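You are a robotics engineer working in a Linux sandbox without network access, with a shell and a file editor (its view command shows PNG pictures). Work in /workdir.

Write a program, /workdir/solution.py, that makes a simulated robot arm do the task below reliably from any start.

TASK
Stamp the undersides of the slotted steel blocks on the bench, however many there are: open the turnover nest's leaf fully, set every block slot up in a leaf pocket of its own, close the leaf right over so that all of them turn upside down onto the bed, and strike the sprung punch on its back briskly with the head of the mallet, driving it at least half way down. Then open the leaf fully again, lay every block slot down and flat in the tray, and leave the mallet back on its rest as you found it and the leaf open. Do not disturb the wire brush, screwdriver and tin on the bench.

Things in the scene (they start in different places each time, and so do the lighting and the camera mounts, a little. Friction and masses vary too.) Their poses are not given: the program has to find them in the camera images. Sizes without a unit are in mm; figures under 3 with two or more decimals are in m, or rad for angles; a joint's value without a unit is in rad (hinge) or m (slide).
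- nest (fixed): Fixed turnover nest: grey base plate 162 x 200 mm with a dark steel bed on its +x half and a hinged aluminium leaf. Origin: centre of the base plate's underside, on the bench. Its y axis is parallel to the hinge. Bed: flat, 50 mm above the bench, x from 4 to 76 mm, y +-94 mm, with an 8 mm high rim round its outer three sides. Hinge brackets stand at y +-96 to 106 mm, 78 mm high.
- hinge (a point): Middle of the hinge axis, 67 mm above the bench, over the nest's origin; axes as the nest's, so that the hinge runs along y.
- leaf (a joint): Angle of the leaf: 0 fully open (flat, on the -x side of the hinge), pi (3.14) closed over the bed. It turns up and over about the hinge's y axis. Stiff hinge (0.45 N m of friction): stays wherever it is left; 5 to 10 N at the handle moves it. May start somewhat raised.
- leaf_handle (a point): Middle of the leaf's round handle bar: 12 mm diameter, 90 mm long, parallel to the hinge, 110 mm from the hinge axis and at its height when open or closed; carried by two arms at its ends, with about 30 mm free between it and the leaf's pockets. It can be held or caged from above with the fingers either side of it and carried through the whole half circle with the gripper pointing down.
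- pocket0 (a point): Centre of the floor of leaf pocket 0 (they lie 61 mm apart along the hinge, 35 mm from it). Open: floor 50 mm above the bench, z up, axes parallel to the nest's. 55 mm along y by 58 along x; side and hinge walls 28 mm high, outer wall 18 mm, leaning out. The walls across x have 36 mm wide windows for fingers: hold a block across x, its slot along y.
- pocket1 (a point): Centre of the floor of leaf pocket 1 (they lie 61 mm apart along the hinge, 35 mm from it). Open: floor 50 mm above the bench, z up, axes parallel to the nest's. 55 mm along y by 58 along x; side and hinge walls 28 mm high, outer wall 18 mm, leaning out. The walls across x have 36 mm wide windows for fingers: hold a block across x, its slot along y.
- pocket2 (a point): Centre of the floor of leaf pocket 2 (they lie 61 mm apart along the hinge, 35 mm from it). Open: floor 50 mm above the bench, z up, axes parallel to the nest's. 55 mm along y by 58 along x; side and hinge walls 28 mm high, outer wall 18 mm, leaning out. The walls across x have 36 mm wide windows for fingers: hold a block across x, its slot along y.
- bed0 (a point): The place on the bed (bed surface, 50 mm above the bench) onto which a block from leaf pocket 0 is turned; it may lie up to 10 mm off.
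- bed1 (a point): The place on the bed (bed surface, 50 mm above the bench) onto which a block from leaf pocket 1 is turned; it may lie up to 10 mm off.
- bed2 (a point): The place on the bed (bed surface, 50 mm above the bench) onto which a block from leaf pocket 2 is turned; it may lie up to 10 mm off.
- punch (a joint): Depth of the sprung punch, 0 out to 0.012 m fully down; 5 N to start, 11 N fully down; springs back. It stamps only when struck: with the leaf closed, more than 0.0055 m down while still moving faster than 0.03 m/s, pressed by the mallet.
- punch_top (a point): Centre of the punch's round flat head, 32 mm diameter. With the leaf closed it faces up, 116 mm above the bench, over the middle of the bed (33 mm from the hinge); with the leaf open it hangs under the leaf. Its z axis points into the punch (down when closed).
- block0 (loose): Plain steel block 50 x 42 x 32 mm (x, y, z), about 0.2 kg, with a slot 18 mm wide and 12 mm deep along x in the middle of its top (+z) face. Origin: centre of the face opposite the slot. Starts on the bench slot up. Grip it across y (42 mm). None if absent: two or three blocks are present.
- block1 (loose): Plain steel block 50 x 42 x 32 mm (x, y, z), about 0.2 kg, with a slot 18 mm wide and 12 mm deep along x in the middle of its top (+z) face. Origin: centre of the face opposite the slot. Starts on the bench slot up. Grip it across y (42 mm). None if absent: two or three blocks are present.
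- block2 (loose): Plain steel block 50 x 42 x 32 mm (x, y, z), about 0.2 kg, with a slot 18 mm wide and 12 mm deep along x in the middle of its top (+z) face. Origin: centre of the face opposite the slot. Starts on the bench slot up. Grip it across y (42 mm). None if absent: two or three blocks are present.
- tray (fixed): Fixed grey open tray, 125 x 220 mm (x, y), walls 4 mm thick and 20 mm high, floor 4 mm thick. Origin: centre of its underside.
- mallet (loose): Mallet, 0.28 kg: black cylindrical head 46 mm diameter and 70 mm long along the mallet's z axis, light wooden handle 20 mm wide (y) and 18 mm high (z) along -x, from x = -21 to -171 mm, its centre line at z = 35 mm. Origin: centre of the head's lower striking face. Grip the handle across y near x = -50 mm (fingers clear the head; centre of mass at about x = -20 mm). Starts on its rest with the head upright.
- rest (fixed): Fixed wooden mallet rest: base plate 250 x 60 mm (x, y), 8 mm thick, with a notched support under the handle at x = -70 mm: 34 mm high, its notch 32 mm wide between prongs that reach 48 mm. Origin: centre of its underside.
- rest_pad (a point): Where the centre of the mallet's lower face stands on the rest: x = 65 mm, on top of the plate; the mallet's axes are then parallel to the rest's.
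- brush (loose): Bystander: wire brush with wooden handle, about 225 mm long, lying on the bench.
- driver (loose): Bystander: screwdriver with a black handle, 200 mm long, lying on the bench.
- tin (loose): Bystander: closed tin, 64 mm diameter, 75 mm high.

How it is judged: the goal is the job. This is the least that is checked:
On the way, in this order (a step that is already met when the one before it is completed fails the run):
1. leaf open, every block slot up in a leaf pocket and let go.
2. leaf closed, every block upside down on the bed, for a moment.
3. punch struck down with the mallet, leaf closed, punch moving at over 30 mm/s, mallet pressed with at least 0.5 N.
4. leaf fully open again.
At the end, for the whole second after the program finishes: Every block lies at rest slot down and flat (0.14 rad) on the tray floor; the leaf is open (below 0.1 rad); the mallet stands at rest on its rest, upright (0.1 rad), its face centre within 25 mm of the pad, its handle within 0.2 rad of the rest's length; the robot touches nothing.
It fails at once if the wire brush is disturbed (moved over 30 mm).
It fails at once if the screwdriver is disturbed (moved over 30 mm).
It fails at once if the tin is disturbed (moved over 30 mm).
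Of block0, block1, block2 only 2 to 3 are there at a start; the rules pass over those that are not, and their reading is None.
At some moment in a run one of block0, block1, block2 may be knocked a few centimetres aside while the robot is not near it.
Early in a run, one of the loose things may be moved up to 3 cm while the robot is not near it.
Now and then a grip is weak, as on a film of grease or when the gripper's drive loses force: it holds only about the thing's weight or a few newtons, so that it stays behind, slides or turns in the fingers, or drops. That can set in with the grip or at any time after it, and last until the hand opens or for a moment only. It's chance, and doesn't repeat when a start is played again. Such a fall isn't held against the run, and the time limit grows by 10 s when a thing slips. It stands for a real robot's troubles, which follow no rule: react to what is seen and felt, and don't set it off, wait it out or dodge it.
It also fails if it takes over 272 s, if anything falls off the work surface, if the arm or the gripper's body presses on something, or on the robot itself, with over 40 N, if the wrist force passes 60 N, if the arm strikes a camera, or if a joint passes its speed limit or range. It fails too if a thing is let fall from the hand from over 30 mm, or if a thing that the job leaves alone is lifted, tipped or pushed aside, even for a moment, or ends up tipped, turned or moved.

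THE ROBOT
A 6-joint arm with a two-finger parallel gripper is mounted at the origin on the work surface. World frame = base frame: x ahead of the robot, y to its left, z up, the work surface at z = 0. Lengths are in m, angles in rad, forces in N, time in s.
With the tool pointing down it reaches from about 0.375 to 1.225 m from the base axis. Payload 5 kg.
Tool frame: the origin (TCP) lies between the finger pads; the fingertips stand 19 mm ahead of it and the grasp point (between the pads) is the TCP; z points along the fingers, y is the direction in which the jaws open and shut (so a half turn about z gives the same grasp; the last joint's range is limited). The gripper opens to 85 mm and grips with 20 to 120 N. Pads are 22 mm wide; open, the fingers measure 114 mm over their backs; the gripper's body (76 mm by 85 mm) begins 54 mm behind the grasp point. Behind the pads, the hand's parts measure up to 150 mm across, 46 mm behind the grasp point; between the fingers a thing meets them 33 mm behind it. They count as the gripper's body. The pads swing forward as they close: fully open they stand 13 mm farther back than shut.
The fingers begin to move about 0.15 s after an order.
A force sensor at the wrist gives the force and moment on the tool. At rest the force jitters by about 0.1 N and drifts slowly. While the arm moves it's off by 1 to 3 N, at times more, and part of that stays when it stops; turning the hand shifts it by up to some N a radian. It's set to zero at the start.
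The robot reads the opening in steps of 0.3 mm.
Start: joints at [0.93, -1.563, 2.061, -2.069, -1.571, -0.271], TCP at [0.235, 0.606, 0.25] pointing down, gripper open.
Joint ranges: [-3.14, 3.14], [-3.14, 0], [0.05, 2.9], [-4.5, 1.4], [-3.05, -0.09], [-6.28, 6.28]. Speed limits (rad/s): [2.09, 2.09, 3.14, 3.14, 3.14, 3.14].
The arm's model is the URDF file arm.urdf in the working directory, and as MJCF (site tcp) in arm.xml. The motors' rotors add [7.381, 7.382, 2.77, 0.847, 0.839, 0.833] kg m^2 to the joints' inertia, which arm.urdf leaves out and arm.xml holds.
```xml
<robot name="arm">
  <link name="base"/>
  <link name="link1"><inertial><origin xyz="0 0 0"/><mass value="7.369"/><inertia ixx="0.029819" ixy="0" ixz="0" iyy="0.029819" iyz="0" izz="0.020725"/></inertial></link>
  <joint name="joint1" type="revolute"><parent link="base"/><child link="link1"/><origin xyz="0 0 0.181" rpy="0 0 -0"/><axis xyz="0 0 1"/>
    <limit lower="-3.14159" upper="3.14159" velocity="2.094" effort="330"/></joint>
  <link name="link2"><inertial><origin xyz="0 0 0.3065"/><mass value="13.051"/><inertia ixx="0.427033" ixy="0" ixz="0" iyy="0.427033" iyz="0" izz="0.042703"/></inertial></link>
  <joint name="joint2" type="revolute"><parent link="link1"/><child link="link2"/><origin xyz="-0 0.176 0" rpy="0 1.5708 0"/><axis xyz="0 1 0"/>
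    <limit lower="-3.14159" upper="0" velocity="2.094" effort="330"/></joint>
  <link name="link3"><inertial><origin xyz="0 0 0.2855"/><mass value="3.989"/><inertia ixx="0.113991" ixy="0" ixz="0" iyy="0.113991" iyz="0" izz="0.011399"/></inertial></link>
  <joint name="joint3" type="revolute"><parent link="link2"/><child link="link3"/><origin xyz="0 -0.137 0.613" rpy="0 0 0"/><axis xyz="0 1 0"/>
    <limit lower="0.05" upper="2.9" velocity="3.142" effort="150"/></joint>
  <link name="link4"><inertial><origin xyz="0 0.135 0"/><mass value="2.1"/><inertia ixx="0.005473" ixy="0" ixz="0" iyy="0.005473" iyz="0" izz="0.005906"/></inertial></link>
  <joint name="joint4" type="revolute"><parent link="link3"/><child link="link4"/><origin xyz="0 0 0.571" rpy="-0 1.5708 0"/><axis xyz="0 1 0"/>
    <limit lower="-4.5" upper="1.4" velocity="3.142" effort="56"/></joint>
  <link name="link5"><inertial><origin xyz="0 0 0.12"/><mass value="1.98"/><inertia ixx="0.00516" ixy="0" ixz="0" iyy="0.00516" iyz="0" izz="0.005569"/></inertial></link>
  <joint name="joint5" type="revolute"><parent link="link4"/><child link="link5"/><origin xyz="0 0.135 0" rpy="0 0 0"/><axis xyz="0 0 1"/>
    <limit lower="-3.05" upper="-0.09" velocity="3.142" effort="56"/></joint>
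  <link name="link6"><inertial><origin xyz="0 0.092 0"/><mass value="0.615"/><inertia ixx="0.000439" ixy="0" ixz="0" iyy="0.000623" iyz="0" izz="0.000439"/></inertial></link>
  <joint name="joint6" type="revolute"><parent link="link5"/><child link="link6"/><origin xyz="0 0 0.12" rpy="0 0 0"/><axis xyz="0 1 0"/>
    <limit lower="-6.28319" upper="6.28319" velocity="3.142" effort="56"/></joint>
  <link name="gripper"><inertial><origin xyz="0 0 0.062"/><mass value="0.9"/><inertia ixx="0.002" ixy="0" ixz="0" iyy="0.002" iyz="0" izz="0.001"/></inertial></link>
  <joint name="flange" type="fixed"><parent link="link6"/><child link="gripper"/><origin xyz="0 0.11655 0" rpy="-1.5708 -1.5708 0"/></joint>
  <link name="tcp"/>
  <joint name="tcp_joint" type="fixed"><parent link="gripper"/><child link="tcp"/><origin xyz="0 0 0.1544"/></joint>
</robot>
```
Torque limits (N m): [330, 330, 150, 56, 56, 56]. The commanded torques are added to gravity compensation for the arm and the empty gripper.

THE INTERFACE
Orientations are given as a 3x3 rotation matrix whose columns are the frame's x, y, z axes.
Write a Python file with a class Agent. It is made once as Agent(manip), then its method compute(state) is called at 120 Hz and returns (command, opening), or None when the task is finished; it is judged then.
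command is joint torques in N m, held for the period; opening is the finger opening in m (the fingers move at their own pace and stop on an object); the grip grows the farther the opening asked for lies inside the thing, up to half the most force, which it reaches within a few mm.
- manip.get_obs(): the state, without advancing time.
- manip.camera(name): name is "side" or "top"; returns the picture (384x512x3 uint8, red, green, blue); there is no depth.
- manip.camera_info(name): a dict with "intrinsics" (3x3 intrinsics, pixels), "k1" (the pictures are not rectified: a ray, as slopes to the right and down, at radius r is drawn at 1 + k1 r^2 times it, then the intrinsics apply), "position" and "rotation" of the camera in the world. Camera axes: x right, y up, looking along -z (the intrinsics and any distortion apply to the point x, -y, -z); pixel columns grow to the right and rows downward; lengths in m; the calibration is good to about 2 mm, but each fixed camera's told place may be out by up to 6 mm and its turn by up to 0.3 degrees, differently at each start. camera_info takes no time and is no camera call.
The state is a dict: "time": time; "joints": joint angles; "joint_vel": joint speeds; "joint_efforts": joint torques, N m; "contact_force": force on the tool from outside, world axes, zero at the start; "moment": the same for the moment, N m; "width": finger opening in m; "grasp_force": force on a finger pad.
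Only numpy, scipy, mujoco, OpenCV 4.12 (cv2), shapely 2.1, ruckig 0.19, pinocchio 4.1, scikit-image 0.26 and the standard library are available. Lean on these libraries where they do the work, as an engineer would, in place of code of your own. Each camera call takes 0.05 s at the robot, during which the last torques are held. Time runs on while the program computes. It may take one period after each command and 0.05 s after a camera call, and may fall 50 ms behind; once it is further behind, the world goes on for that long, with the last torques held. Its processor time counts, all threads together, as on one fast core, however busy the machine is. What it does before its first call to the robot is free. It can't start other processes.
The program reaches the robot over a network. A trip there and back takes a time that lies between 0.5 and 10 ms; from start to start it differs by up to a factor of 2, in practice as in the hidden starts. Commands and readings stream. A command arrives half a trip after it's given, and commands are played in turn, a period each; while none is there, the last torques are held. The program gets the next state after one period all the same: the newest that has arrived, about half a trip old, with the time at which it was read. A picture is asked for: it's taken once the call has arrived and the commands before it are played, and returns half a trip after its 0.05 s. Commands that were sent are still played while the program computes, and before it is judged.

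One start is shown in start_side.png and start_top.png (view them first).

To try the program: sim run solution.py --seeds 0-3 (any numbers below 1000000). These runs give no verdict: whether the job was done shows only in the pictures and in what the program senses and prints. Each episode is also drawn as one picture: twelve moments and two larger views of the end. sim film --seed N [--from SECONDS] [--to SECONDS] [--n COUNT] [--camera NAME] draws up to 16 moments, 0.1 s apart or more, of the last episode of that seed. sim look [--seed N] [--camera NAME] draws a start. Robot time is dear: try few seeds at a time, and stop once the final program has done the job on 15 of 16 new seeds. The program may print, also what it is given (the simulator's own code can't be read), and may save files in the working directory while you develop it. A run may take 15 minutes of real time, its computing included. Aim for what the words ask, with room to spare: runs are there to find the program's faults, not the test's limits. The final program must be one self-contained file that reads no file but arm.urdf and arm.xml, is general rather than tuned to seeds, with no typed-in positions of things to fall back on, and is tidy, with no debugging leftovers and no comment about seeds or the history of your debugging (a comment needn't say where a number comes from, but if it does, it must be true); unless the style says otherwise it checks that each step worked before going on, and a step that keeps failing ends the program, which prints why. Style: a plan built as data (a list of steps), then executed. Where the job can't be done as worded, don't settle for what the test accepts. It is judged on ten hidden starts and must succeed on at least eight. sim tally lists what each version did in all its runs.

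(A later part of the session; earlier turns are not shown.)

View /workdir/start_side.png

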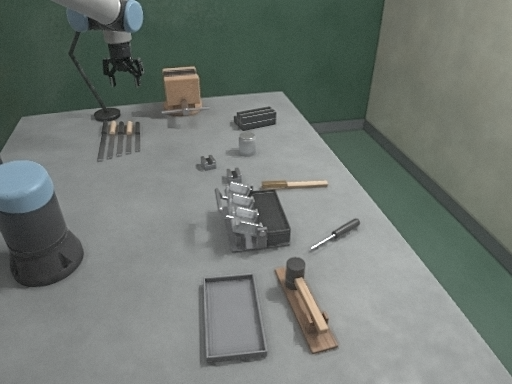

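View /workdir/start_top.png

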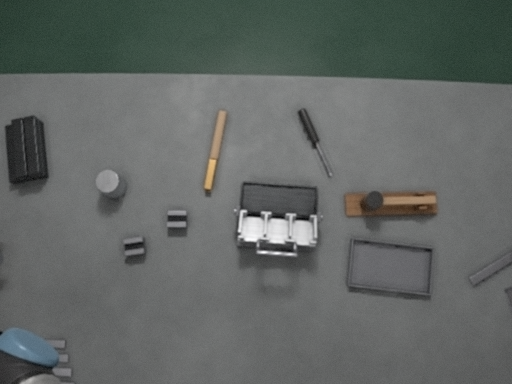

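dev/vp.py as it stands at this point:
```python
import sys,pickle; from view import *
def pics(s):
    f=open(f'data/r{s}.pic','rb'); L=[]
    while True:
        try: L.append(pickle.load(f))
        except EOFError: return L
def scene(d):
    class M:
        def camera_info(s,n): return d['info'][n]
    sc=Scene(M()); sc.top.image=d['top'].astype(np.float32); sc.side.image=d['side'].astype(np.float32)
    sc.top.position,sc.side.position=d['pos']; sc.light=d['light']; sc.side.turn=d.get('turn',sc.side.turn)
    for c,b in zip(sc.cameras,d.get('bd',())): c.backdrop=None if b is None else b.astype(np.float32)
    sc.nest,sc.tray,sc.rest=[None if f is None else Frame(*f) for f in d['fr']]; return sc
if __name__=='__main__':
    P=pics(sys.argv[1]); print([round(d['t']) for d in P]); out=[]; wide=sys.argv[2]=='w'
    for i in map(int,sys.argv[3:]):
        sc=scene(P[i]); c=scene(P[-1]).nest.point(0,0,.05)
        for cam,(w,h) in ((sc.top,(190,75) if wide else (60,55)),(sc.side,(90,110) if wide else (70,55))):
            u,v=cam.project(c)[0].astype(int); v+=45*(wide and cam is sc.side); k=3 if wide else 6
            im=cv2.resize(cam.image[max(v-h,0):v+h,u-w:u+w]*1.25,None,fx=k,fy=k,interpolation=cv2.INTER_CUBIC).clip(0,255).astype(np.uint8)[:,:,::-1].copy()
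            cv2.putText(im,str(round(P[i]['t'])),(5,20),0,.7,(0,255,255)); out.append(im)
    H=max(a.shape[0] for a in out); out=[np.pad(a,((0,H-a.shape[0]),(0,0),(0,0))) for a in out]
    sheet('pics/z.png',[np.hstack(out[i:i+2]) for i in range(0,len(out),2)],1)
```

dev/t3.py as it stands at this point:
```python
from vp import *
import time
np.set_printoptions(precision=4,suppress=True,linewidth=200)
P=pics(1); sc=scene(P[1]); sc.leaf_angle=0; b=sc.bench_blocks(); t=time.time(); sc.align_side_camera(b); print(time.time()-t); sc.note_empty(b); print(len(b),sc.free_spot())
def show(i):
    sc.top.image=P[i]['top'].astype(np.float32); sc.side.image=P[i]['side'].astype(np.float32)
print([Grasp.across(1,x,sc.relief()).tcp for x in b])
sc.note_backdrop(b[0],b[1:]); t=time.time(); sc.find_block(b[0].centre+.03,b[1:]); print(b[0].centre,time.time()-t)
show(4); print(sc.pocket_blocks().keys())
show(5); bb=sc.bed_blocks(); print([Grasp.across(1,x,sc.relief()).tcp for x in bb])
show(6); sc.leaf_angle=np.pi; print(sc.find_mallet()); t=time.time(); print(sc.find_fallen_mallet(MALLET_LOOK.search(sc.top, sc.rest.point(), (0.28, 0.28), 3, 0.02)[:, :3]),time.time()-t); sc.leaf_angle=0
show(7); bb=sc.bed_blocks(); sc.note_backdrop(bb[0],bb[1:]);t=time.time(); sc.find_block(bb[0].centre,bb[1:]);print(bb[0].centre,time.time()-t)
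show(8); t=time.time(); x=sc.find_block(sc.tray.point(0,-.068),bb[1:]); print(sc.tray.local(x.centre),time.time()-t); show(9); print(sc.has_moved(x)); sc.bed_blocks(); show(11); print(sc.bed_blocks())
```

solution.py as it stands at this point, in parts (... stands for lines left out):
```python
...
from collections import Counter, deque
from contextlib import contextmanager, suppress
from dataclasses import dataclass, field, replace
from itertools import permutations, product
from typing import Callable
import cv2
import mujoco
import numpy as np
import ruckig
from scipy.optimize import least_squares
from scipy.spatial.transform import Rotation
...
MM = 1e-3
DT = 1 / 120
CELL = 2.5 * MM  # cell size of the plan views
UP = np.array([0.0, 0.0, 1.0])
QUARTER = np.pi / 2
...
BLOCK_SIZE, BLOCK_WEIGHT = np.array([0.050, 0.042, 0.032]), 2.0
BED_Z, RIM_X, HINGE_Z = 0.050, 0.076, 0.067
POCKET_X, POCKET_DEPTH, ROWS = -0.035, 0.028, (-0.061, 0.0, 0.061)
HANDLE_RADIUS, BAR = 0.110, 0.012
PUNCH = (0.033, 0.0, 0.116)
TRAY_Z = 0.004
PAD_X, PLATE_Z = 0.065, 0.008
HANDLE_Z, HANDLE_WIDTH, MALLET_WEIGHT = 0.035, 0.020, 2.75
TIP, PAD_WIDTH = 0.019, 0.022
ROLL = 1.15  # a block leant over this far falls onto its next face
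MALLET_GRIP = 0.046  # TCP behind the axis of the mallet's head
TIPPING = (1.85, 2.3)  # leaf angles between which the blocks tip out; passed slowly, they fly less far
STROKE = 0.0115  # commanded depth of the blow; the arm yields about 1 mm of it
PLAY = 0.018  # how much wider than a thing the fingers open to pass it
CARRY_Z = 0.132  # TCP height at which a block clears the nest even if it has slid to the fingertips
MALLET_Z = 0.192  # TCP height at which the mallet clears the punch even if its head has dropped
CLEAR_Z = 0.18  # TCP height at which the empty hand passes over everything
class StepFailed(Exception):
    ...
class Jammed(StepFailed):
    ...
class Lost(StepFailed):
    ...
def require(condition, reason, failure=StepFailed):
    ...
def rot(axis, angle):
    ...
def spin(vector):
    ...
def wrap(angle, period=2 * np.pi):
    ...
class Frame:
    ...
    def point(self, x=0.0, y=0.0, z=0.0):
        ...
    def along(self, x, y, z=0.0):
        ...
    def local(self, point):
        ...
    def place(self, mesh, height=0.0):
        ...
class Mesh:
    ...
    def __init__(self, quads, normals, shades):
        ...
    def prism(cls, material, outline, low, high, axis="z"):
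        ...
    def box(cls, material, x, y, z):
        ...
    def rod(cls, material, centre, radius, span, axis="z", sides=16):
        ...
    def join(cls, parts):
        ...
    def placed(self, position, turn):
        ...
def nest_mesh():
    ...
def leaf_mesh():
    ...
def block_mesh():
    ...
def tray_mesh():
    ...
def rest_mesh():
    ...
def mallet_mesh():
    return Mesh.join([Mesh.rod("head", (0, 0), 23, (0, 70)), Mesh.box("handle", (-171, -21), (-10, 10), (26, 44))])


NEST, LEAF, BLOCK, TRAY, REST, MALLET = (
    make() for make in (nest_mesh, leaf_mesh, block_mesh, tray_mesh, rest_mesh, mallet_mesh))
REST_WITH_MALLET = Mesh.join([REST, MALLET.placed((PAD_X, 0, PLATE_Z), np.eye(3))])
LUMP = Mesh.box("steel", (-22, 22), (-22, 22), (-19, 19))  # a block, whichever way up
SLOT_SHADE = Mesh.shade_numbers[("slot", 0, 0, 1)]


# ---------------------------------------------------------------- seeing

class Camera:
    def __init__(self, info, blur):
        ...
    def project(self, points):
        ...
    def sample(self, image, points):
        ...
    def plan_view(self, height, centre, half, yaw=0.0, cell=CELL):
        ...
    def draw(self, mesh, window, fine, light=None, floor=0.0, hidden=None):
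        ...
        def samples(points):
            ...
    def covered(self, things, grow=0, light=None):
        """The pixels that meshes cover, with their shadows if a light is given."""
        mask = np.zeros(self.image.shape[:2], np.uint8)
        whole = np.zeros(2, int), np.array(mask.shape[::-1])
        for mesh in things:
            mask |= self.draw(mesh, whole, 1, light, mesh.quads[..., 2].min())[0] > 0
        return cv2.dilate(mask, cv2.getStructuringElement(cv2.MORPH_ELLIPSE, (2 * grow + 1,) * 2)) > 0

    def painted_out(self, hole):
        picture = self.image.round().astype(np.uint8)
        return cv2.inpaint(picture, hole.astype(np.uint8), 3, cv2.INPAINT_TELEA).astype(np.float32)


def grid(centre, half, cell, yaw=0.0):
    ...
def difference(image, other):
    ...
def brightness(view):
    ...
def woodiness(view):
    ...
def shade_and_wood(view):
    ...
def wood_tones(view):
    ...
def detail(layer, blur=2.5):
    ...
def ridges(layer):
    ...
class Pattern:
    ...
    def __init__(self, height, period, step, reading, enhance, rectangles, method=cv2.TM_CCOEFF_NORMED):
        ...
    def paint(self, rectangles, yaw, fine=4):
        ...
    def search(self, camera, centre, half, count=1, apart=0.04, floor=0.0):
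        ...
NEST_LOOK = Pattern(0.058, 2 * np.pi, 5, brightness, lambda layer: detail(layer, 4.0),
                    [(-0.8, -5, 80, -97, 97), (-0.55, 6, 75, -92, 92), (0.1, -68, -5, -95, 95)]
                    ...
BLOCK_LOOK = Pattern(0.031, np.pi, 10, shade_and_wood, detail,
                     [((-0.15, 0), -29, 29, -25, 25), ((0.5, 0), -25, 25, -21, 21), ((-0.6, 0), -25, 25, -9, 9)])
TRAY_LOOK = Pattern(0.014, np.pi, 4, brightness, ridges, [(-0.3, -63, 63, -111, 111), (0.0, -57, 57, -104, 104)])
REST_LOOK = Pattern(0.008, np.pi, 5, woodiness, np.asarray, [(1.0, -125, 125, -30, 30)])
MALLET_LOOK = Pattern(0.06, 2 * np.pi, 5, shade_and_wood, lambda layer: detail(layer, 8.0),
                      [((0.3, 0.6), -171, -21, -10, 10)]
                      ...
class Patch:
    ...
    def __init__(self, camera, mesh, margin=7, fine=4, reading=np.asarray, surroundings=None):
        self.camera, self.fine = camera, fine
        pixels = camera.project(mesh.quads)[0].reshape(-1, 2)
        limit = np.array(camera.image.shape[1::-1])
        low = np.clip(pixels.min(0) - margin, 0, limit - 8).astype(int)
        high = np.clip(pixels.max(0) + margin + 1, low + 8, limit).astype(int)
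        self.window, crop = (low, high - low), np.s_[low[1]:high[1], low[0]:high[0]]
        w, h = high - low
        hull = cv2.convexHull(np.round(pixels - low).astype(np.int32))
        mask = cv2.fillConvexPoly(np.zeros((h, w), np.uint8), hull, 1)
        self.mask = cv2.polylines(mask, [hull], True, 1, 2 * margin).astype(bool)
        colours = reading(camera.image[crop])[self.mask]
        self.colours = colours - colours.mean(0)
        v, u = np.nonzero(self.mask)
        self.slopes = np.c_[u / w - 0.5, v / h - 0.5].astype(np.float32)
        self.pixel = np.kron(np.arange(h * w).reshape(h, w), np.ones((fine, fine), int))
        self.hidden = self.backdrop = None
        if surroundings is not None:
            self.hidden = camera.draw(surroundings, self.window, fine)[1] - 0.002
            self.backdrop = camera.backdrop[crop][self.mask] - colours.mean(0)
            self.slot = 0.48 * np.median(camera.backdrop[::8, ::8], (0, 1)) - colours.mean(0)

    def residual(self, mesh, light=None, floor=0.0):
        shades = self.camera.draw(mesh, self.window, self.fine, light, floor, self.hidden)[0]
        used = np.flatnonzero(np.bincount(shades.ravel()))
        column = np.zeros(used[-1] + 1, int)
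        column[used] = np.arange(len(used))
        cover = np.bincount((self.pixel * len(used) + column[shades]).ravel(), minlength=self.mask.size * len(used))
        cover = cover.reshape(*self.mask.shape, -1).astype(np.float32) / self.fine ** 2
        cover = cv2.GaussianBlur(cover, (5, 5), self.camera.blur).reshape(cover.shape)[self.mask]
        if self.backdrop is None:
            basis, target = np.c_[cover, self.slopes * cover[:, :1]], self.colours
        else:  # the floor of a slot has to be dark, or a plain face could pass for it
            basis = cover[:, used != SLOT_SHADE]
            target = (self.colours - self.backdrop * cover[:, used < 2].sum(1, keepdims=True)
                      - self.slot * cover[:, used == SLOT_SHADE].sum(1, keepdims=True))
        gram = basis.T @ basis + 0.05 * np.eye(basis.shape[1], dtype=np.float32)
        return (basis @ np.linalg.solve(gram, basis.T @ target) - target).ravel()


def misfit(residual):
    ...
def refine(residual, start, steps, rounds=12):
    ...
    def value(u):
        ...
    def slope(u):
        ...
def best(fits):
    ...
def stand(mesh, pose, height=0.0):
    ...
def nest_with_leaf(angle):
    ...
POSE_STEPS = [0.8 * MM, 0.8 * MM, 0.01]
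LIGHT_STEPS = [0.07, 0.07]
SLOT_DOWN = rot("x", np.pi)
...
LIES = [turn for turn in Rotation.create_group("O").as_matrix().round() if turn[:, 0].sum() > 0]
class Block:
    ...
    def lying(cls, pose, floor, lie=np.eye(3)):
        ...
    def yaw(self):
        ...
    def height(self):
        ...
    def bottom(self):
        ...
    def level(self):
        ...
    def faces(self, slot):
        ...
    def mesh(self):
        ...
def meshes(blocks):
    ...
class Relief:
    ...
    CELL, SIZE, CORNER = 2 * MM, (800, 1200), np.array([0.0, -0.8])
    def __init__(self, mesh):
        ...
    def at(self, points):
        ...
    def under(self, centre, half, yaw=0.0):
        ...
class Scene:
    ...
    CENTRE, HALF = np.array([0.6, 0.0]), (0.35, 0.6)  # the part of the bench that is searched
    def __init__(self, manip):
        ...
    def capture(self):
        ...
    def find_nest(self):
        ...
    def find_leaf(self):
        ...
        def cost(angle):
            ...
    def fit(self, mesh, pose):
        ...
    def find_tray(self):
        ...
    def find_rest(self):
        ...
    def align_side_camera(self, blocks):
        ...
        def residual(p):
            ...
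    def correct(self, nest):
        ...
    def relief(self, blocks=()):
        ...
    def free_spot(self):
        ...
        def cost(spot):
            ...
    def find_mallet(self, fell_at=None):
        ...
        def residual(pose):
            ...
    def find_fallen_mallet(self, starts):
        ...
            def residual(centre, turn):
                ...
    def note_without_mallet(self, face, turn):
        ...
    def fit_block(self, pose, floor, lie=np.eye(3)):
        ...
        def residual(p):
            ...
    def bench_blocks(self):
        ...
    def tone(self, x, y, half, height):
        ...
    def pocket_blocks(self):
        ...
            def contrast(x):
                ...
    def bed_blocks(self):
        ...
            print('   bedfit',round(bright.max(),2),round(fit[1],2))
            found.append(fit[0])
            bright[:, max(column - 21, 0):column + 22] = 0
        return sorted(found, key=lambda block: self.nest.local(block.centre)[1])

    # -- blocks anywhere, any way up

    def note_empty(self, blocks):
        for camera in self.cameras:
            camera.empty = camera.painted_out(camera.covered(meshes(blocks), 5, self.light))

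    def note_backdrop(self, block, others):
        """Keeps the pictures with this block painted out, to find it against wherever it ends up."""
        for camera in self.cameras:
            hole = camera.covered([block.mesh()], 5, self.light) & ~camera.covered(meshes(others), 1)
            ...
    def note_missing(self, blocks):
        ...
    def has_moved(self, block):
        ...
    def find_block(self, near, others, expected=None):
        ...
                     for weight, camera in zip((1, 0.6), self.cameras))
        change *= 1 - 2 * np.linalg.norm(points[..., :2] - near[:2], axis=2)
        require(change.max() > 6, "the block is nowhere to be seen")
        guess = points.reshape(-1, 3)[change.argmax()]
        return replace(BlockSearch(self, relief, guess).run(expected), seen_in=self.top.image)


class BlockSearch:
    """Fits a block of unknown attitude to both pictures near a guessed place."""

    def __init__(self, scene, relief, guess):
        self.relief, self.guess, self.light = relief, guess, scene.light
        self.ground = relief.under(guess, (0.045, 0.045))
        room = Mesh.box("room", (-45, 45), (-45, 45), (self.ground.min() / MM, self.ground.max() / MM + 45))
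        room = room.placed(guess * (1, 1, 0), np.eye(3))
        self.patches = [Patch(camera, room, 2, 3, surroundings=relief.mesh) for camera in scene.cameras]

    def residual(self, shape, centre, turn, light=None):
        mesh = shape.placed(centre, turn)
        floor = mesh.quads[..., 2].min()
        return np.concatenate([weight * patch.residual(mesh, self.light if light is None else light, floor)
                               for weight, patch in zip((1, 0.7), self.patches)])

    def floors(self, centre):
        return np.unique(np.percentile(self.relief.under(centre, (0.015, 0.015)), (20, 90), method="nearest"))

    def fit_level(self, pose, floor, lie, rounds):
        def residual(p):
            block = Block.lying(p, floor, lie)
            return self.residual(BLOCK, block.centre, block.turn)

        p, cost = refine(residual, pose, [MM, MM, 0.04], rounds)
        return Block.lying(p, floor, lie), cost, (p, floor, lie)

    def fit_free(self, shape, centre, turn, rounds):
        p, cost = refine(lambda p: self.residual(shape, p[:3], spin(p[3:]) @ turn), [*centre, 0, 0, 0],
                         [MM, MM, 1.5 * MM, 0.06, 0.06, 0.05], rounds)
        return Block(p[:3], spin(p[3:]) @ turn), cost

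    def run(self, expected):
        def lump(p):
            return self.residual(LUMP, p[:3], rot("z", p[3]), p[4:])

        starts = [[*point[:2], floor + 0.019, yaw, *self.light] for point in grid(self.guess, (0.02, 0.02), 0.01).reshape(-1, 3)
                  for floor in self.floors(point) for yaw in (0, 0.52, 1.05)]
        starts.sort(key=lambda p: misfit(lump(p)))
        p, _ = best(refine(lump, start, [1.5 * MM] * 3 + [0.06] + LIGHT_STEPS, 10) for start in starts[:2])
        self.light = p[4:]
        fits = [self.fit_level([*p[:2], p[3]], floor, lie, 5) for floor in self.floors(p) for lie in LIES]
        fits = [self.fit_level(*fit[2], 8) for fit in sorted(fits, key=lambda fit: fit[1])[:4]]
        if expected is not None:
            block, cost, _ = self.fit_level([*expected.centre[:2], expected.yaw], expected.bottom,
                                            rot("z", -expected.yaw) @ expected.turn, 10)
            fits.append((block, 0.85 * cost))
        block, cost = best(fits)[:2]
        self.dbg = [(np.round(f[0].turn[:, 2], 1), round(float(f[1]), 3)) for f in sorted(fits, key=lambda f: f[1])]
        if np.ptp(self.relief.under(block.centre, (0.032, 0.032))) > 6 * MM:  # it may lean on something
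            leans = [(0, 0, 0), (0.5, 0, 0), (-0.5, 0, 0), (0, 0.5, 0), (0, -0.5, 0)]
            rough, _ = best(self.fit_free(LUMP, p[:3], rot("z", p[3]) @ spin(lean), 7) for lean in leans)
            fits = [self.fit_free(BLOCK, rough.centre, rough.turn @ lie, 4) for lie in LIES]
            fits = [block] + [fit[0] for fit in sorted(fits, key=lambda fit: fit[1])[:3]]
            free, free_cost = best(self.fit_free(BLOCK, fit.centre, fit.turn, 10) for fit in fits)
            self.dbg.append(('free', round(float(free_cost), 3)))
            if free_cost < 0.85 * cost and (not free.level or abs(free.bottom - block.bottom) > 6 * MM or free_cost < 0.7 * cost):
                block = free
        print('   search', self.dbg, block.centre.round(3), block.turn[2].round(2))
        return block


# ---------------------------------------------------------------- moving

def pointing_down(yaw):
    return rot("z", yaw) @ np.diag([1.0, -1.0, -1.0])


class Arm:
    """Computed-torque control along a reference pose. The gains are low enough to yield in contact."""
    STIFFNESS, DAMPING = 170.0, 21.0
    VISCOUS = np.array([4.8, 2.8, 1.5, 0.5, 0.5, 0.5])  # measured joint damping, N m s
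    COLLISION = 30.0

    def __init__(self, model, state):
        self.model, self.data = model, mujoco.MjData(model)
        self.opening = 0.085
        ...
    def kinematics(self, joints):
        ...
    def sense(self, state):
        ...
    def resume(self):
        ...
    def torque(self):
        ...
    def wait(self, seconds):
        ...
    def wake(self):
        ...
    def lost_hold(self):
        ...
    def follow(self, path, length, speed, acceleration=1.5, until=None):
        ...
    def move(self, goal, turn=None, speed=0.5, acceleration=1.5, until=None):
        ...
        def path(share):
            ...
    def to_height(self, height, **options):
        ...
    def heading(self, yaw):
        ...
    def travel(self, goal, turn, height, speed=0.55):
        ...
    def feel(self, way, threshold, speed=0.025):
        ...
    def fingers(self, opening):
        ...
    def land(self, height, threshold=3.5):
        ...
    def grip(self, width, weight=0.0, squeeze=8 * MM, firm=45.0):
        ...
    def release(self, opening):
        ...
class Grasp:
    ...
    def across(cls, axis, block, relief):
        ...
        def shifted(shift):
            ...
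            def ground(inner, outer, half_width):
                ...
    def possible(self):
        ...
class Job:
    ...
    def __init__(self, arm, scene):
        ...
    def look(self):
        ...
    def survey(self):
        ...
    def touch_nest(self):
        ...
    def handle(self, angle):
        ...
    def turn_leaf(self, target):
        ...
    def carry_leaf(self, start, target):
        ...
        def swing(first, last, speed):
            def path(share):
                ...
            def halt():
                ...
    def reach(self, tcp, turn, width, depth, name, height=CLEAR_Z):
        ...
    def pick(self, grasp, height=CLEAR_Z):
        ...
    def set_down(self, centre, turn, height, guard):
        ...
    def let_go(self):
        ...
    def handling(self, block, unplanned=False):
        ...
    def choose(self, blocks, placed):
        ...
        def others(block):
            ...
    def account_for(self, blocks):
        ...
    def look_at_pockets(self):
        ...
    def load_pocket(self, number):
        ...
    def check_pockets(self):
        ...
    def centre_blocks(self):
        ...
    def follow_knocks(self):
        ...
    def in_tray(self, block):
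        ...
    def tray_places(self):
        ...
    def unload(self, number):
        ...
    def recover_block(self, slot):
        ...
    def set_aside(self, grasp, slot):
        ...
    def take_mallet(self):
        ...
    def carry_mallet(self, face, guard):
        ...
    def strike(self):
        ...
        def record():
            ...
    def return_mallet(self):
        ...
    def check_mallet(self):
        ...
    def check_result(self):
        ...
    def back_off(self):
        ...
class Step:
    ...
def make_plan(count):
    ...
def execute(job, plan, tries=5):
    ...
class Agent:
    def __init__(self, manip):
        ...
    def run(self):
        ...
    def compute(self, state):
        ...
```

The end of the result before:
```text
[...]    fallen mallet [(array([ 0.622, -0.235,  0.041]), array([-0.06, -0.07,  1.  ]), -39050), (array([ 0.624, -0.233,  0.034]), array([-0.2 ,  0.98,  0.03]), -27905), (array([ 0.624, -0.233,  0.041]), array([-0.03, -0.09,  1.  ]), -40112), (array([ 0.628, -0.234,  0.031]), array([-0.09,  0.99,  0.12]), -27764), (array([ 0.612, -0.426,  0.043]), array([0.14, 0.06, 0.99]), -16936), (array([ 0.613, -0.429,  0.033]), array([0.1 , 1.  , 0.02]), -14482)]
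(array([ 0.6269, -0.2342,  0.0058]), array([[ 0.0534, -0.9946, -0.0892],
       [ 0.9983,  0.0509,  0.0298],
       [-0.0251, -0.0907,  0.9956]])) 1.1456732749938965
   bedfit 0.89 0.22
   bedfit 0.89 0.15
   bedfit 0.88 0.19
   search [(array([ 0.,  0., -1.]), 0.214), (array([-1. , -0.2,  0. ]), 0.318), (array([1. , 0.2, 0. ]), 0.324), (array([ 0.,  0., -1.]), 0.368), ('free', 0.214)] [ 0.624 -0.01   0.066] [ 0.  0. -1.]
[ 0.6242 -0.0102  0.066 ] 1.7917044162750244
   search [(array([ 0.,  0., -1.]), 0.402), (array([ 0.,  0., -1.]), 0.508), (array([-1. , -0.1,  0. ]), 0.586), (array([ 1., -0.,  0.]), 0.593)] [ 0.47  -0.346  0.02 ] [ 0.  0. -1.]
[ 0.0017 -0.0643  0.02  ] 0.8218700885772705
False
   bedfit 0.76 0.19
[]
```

```bash
cd /workdir; cat > dev/sv.py <<'E'
from vp import *
def showfit(sc,blk,k=5):
    o=[]
    for c in sc.cameras:
        u,v=c.project(blk.centre)[0].astype(int); w=(np.array([u-28,v-28]),np.array([56,56]))
        ims=[cv2.resize(x[v-28:v+28,u-28:u+28]*1.25,None,fx=k,fy=k,interpolation=cv2.INTER_CUBIC).clip(0,255).astype(np.uint8) for x in (c.backdrop,c.image,c.image)]
        sh=c.draw(blk.mesh(),w,k)[0]; e=(sh!=np.roll(sh,1,0))|(sh!=np.roll(sh,1,1)); ims[2][e]=(0,255,0); o+=ims
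    return np.hstack(o)[:,:,::-1]
if __name__=='__main__':
  L=[]
  for s in (1,2):
    P=pics(s); sc=scene(P[1]); sc.leaf_angle=0; b=sc.bench_blocks(); sc.align_side_camera(b); sc.note_empty(b)
    for x in b:
        o=[y for y in b if y is not x]; sc.note_backdrop(x,o); f=sc.find_block(x.centre+.03,o); print(x.centre); L.append(showfit(sc,f))
  sheet('pics/z.png',L,1)
E
OMP_NUM_THREADS=1 python dev/sv.py
```

View /workdir/pics/z.png

```text
   search [(array([0., 0., 1.]), 0.623), (array([-1. ,  0.3,  0. ]), 0.629), (array([ 0.,  0., -1.]), 0.645), (array([0.3, 1. , 0. ]), 0.648)] [0.523 0.365 0.016] [0. 0. 1.]
[0.51373294 0.36825497 0.016     ]
   search [(array([0.4, 0.9, 0. ]), 0.856), (array([ 0.,  0., -1.]), 0.904), (array([0., 0., 1.]), 0.929), (array([0.5, 0.9, 0. ]), 0.949)] [0.561 0.257 0.025] [1. 0. 0.]
[0.55263476 0.26748145 0.016     ]
   search [(array([ 0.,  0., -1.]), 0.971), (array([0., 1., 0.]), 0.978), (array([0., 0., 1.]), 1.003), (array([ 0.,  0., -1.]), 1.045)] [0.446 0.264 0.016] [ 0.  0. -1.]
[0.43860633 0.26921246 0.016     ]
   search [(array([0., 0., 1.]), 1.213), (array([ 0.,  0., -1.]), 1.266), (array([-1. , -0.1,  0. ]), 1.284), (array([1. , 0.1, 0. ]), 1.287)] [0.441 0.232 0.016] [0. 0. 1.]
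[0.4492528  0.25085956 0.016     ]
   search [(array([0., 0., 1.]), 0.88), (array([ 0.,  0., -1.]), 1.39), (array([ 0.,  0., -1.]), 1.498), (array([0.2, 1. , 0. ]), 1.603)] [0.577 0.262 0.016] [0. 0. 1.]
[0.57692397 0.26246084 0.016     ]
```

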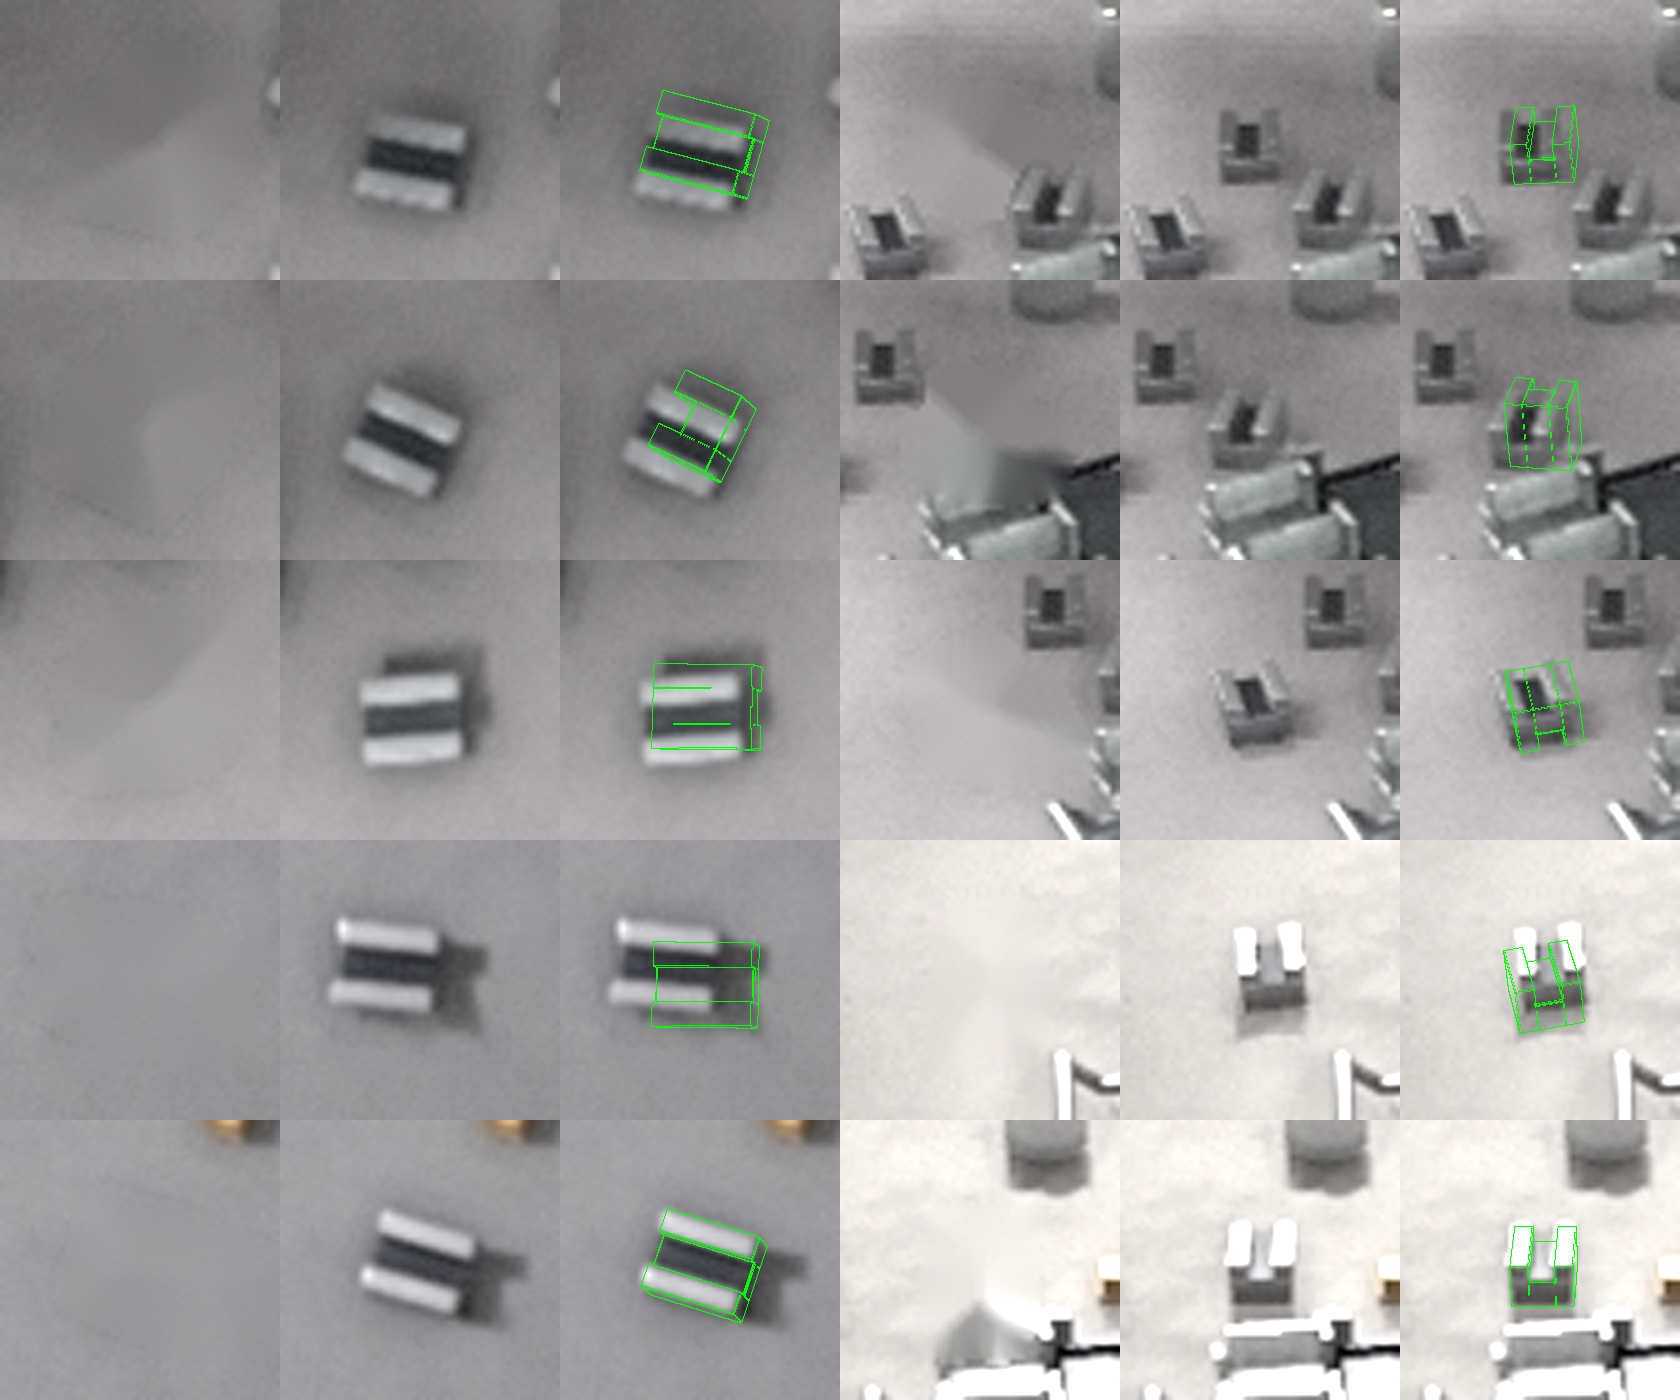

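```bash
cd /workdir; python - <<'E'
s=open('dev/a_head.py').read()
a=s.index("    def painted_out");b=s.index("def grid(")
s=s[:a]+'''    def painted_out(self, hole, keep=False):
        """The picture with a hole filled in from round about; pixels to keep are neither filled nor used."""
        source = (~(hole | keep))[..., None].astype(np.float32)
        sums = sum(weight * cv2.GaussianBlur(np.dstack([self.image * source, source]), (0, 0), blur)
                   for weight, blur in ((1, 2), (0.01, 10)))
        return np.where(hole[..., None] & (source + ~np.atleast_3d(keep) > 0), sums[..., :3] / (sums[..., 3:] + 1e-12), self.image)


'''+s[b:]
s=s.replace("np.where(hole[..., None] & (source + ~np.atleast_3d(keep) > 0), sums","np.where((hole & ~np.asarray(keep))[..., None], sums")
s=s.replace('''LUMP = Mesh.box("steel", (-22, 22), (-22, 22), (-19, 19))  # a block, whichever way up\n''','')
open('dev/a_head.py','w').write(s)
s=open('dev/b_fit.py').read()
s=s.replace("camera.painted_out(camera.covered(meshes(blocks), 5, self.light))","camera.painted_out(camera.covered(meshes(blocks), 4, self.light), camera.covered([fixed], 1))").replace("    def note_empty(self, blocks):\n","    def note_empty(self, blocks):\n        fixed = self.relief().mesh\n")
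s=s.replace('''            self.slot = 0.48 * np.median(camera.backdrop[::8, ::8], (0, 1)) - colours.mean(0)
''','''            self.slot = 0.48 * np.median(camera.backdrop[::8, ::8], (0, 1)) - colours.mean(0)
            self.dark = SLOT_SHADE if camera.turn[2, 2] > 0.9 else -1  # seen from the side, a slot may gleam
''').replace("used != SLOT_SHADE","used != self.dark").replace("used == SLOT_SHADE","used == self.dark")
a=s.index("class BlockSearch")
s=s[:a]+'''class BlockSearch:
    """Fits a block of unknown attitude to both pictures near a guessed place."""

    def __init__(self, scene, relief, guess):
        self.relief, self.guess, self.light = relief, guess, scene.light
        ground = relief.under(guess, (0.03, 0.03))
        room = Mesh.rod("room", guess[:2] / MM, 55, (ground.min() / MM, ground.max() / MM + 45), sides=8)
        self.patches = [Patch(camera, room, 2, 3, surroundings=relief.mesh) for camera in scene.cameras]

    def residual(self, block, light=None, views=2):
        mesh, light = block.mesh(), self.light if light is None else light
        return np.concatenate([weight * patch.residual(mesh, light, block.bottom)
                               for weight, patch in zip((1, 0.7), self.patches[:views])])

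    def fit_level(self, block, rounds):
        def moved(p):
            return Block(block.centre + (p[0], p[1], 0), rot("z", p[2]) @ block.turn)

        p, cost = refine(lambda p: self.residual(moved(p), p[3:]), [0, 0, 0, *self.light],
                         [MM, MM, 0.04] + LIGHT_STEPS, rounds)
        return moved(p), cost, p[3:]

    def fit_free(self, block, rounds):
        def moved(p):
            return Block(block.centre + p[:3], spin(p[3:]) @ block.turn)

        p, cost = refine(lambda p: self.residual(moved(p)), np.zeros(6), [MM, MM, 1.5 * MM, 0.06, 0.06, 0.05], rounds)
        return moved(p), cost

    def best_of(self, fit, starts, keep=3):
        """Fits all starts roughly and the best of them well."""
        rough = sorted((fit(start, 5) for start in starts), key=lambda result: result[1])
        fine = [fit(result[0], 12) for result in rough[:keep]]
        self.dbg += [(f[0].turn[2].round(1).tolist(), round(float(f[1]), 3)) for f in fine] + ['|']
        return best(fine)

    def confirm(self, expected):
        """The expected block, unless it fits clearly worse than a block lying another way."""
        block, cost, self.light = self.fit_level(expected, 12)
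        rivals = [Block.lying([*block.centre[:2], block.yaw if abs(block.turn[2, 0]) < 0.5 else
                               np.arctan2(block.turn[1, 1], block.turn[0, 1])], block.bottom, lie) for lie in LIES]
        bare = misfit(self.residual(Block(-UP, np.eye(3))))
        rival = self.best_of(self.fit_level, rivals, 2)[1]
        print('   confirm', round(cost, 3), round(rival, 3), round(bare, 3))
        return block if cost < 1.1 * rival and cost < 0.6 * bare else None

    def scan(self):
        """The most promising level poses for each face down, from the top picture alone."""
        places = [(point, floor) for point in grid(self.guess, (0.021, 0.021), 0.007).reshape(-1, 3) for floor in
                  np.unique(np.percentile(self.relief.under(point, (0.015, 0.015)), (25, 90), method="nearest"))]
        for lie, count in ((np.eye(3), 6), (SLOT_DOWN, 6), (rot("x", QUARTER), 12), (rot("y", QUARTER), 12)):
            blocks = [Block.lying([*point[:2], n * np.pi / 6], floor, lie) for point, floor in places for n in range(count)]
            blocks.sort(key=lambda block: misfit(self.residual(block, views=1)))
            yield from sorted(blocks[:30], key=lambda block: misfit(self.residual(block)))[:4]

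    def run(self, expected):
        self.dbg = []
        if expected is not None and (block := self.confirm(expected)):
            return block
        block, cost, self.light = self.best_of(self.fit_level, self.scan(), 4)
        if np.ptp(self.relief.under(block.centre, (0.034, 0.034))) > 6 * MM:  # it may lean on something
            leans = [spin(rot("z", yaw) @ (0.5, 0, 0)) for yaw in block.yaw + np.arange(4) * QUARTER]
            rough = self.best_of(self.fit_free, [block] + [Block(block.centre, lean @ block.turn) for lean in leans], 2)[0]
            free, free_cost = self.best_of(self.fit_free, [Block(rough.centre, rough.turn @ lie) for lie in LIES])
            if free_cost < (0.75 if free.level else 0.88) * cost:
                block = free
        print('   search', self.dbg, block.centre.round(3), block.turn[2].round(2))
        return block


'''
open('dev/b_fit.py','w').write(s)
E
cat dev/a_head.py dev/b_fit.py dev/c_arm.py dev/d_job.py > solution.py; time OMP_NUM_THREADS=1 python dev/sv.py;  OMP_NUM_THREADS=1 python dev/t3.py | grep -A1 search
```

```text
   search [([0.0, 0.0, 1.0], 0.355), ([0.0, 0.0, 1.0], 0.358), ([0.0, 0.0, 1.0], 0.35), ([0.0, 0.0, 1.0], 0.351), '|'] [0.513 0.368 0.016] [0. 0. 1.]
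[0.51373294 0.36825497 0.016     ]
   search [([0.0, 0.0, 1.0], 0.454), ([0.0, 0.0, 1.0], 0.458), ([0.0, 0.0, 1.0], 0.452), ([0.0, 0.0, 1.0], 0.553), '|'] [0.552 0.266 0.016] [0. 0. 1.]
[0.55263476 0.26748145 0.016     ]
   search [([0.0, 0.0, 1.0], 0.349), ([0.0, 0.0, 1.0], 0.352), ([0.0, 0.0, 1.0], 0.35), ([0.0, 0.0, 1.0], 0.345), '|'] [0.438 0.269 0.016] [0. 0. 1.]
[0.43860633 0.26921246 0.016     ]
   search [([0.0, 0.0, 1.0], 0.426), ([0.0, 0.0, 1.0], 0.482), ([0.0, 0.0, 1.0], 0.416), ([0.0, 0.0, 1.0], 0.833), '|'] [0.449 0.25  0.016] [0. 0. 1.]
[0.4492528  0.25085956 0.016     ]
   search [([0.0, 0.0, 1.0], 0.442), ([0.0, 0.0, 1.0], 0.434), ([0.0, 0.0, 1.0], 0.491), ([0.0, 0.0, 1.0], 0.574), '|'] [0.577 0.262 0.016] [0. 0. 1.]
[0.57692397 0.26246084 0.016     ]
   search [([0.0, 0.0, 1.0], 0.355), ([0.0, 0.0, 1.0], 0.358), ([0.0, 0.0, 1.0], 0.35), ([0.0, 0.0, 1.0], 0.351), '|'] [0.513 0.368 0.016] [0. 0. 1.]
[0.5137 0.3683 0.016 ] 2.501802921295166
--
   search [([0.0, 0.0, -1.0], 0.208), ([0.0, 0.0, -1.0], 0.208), ([0.0, 1.0, 0.0], 0.324), ([0.0, 1.0, 0.0], 0.328), '|', ([0.0, 0.0, -1.0], 0.208), ([0.0, -0.0, -1.0], 0.208), '|', ([0.0, -0.0, -1.0], 0.208), ([0.0, 1.0, -0.1], 0.274), ([-0.0, -1.0, 0.2], 0.269), '|'] [ 0.623 -0.01   0.066] [ 0.  0. -1.]
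[ 0.6242 -0.0102  0.066 ] 4.454685211181641
   search [([0.0, 0.0, -1.0], 0.39), ([0.0, 0.0, -1.0], 0.431), ([0.0, 0.0, -1.0], 0.389), ([0.0, 0.0, -1.0], 0.506), '|'] [ 0.47  -0.346  0.02 ] [ 0.  0. -1.]
[ 0.0019 -0.0636  0.02  ] 3.7349374294281006

real	0m15.148s
user	0m15.050s
sys	0m0.088s
```

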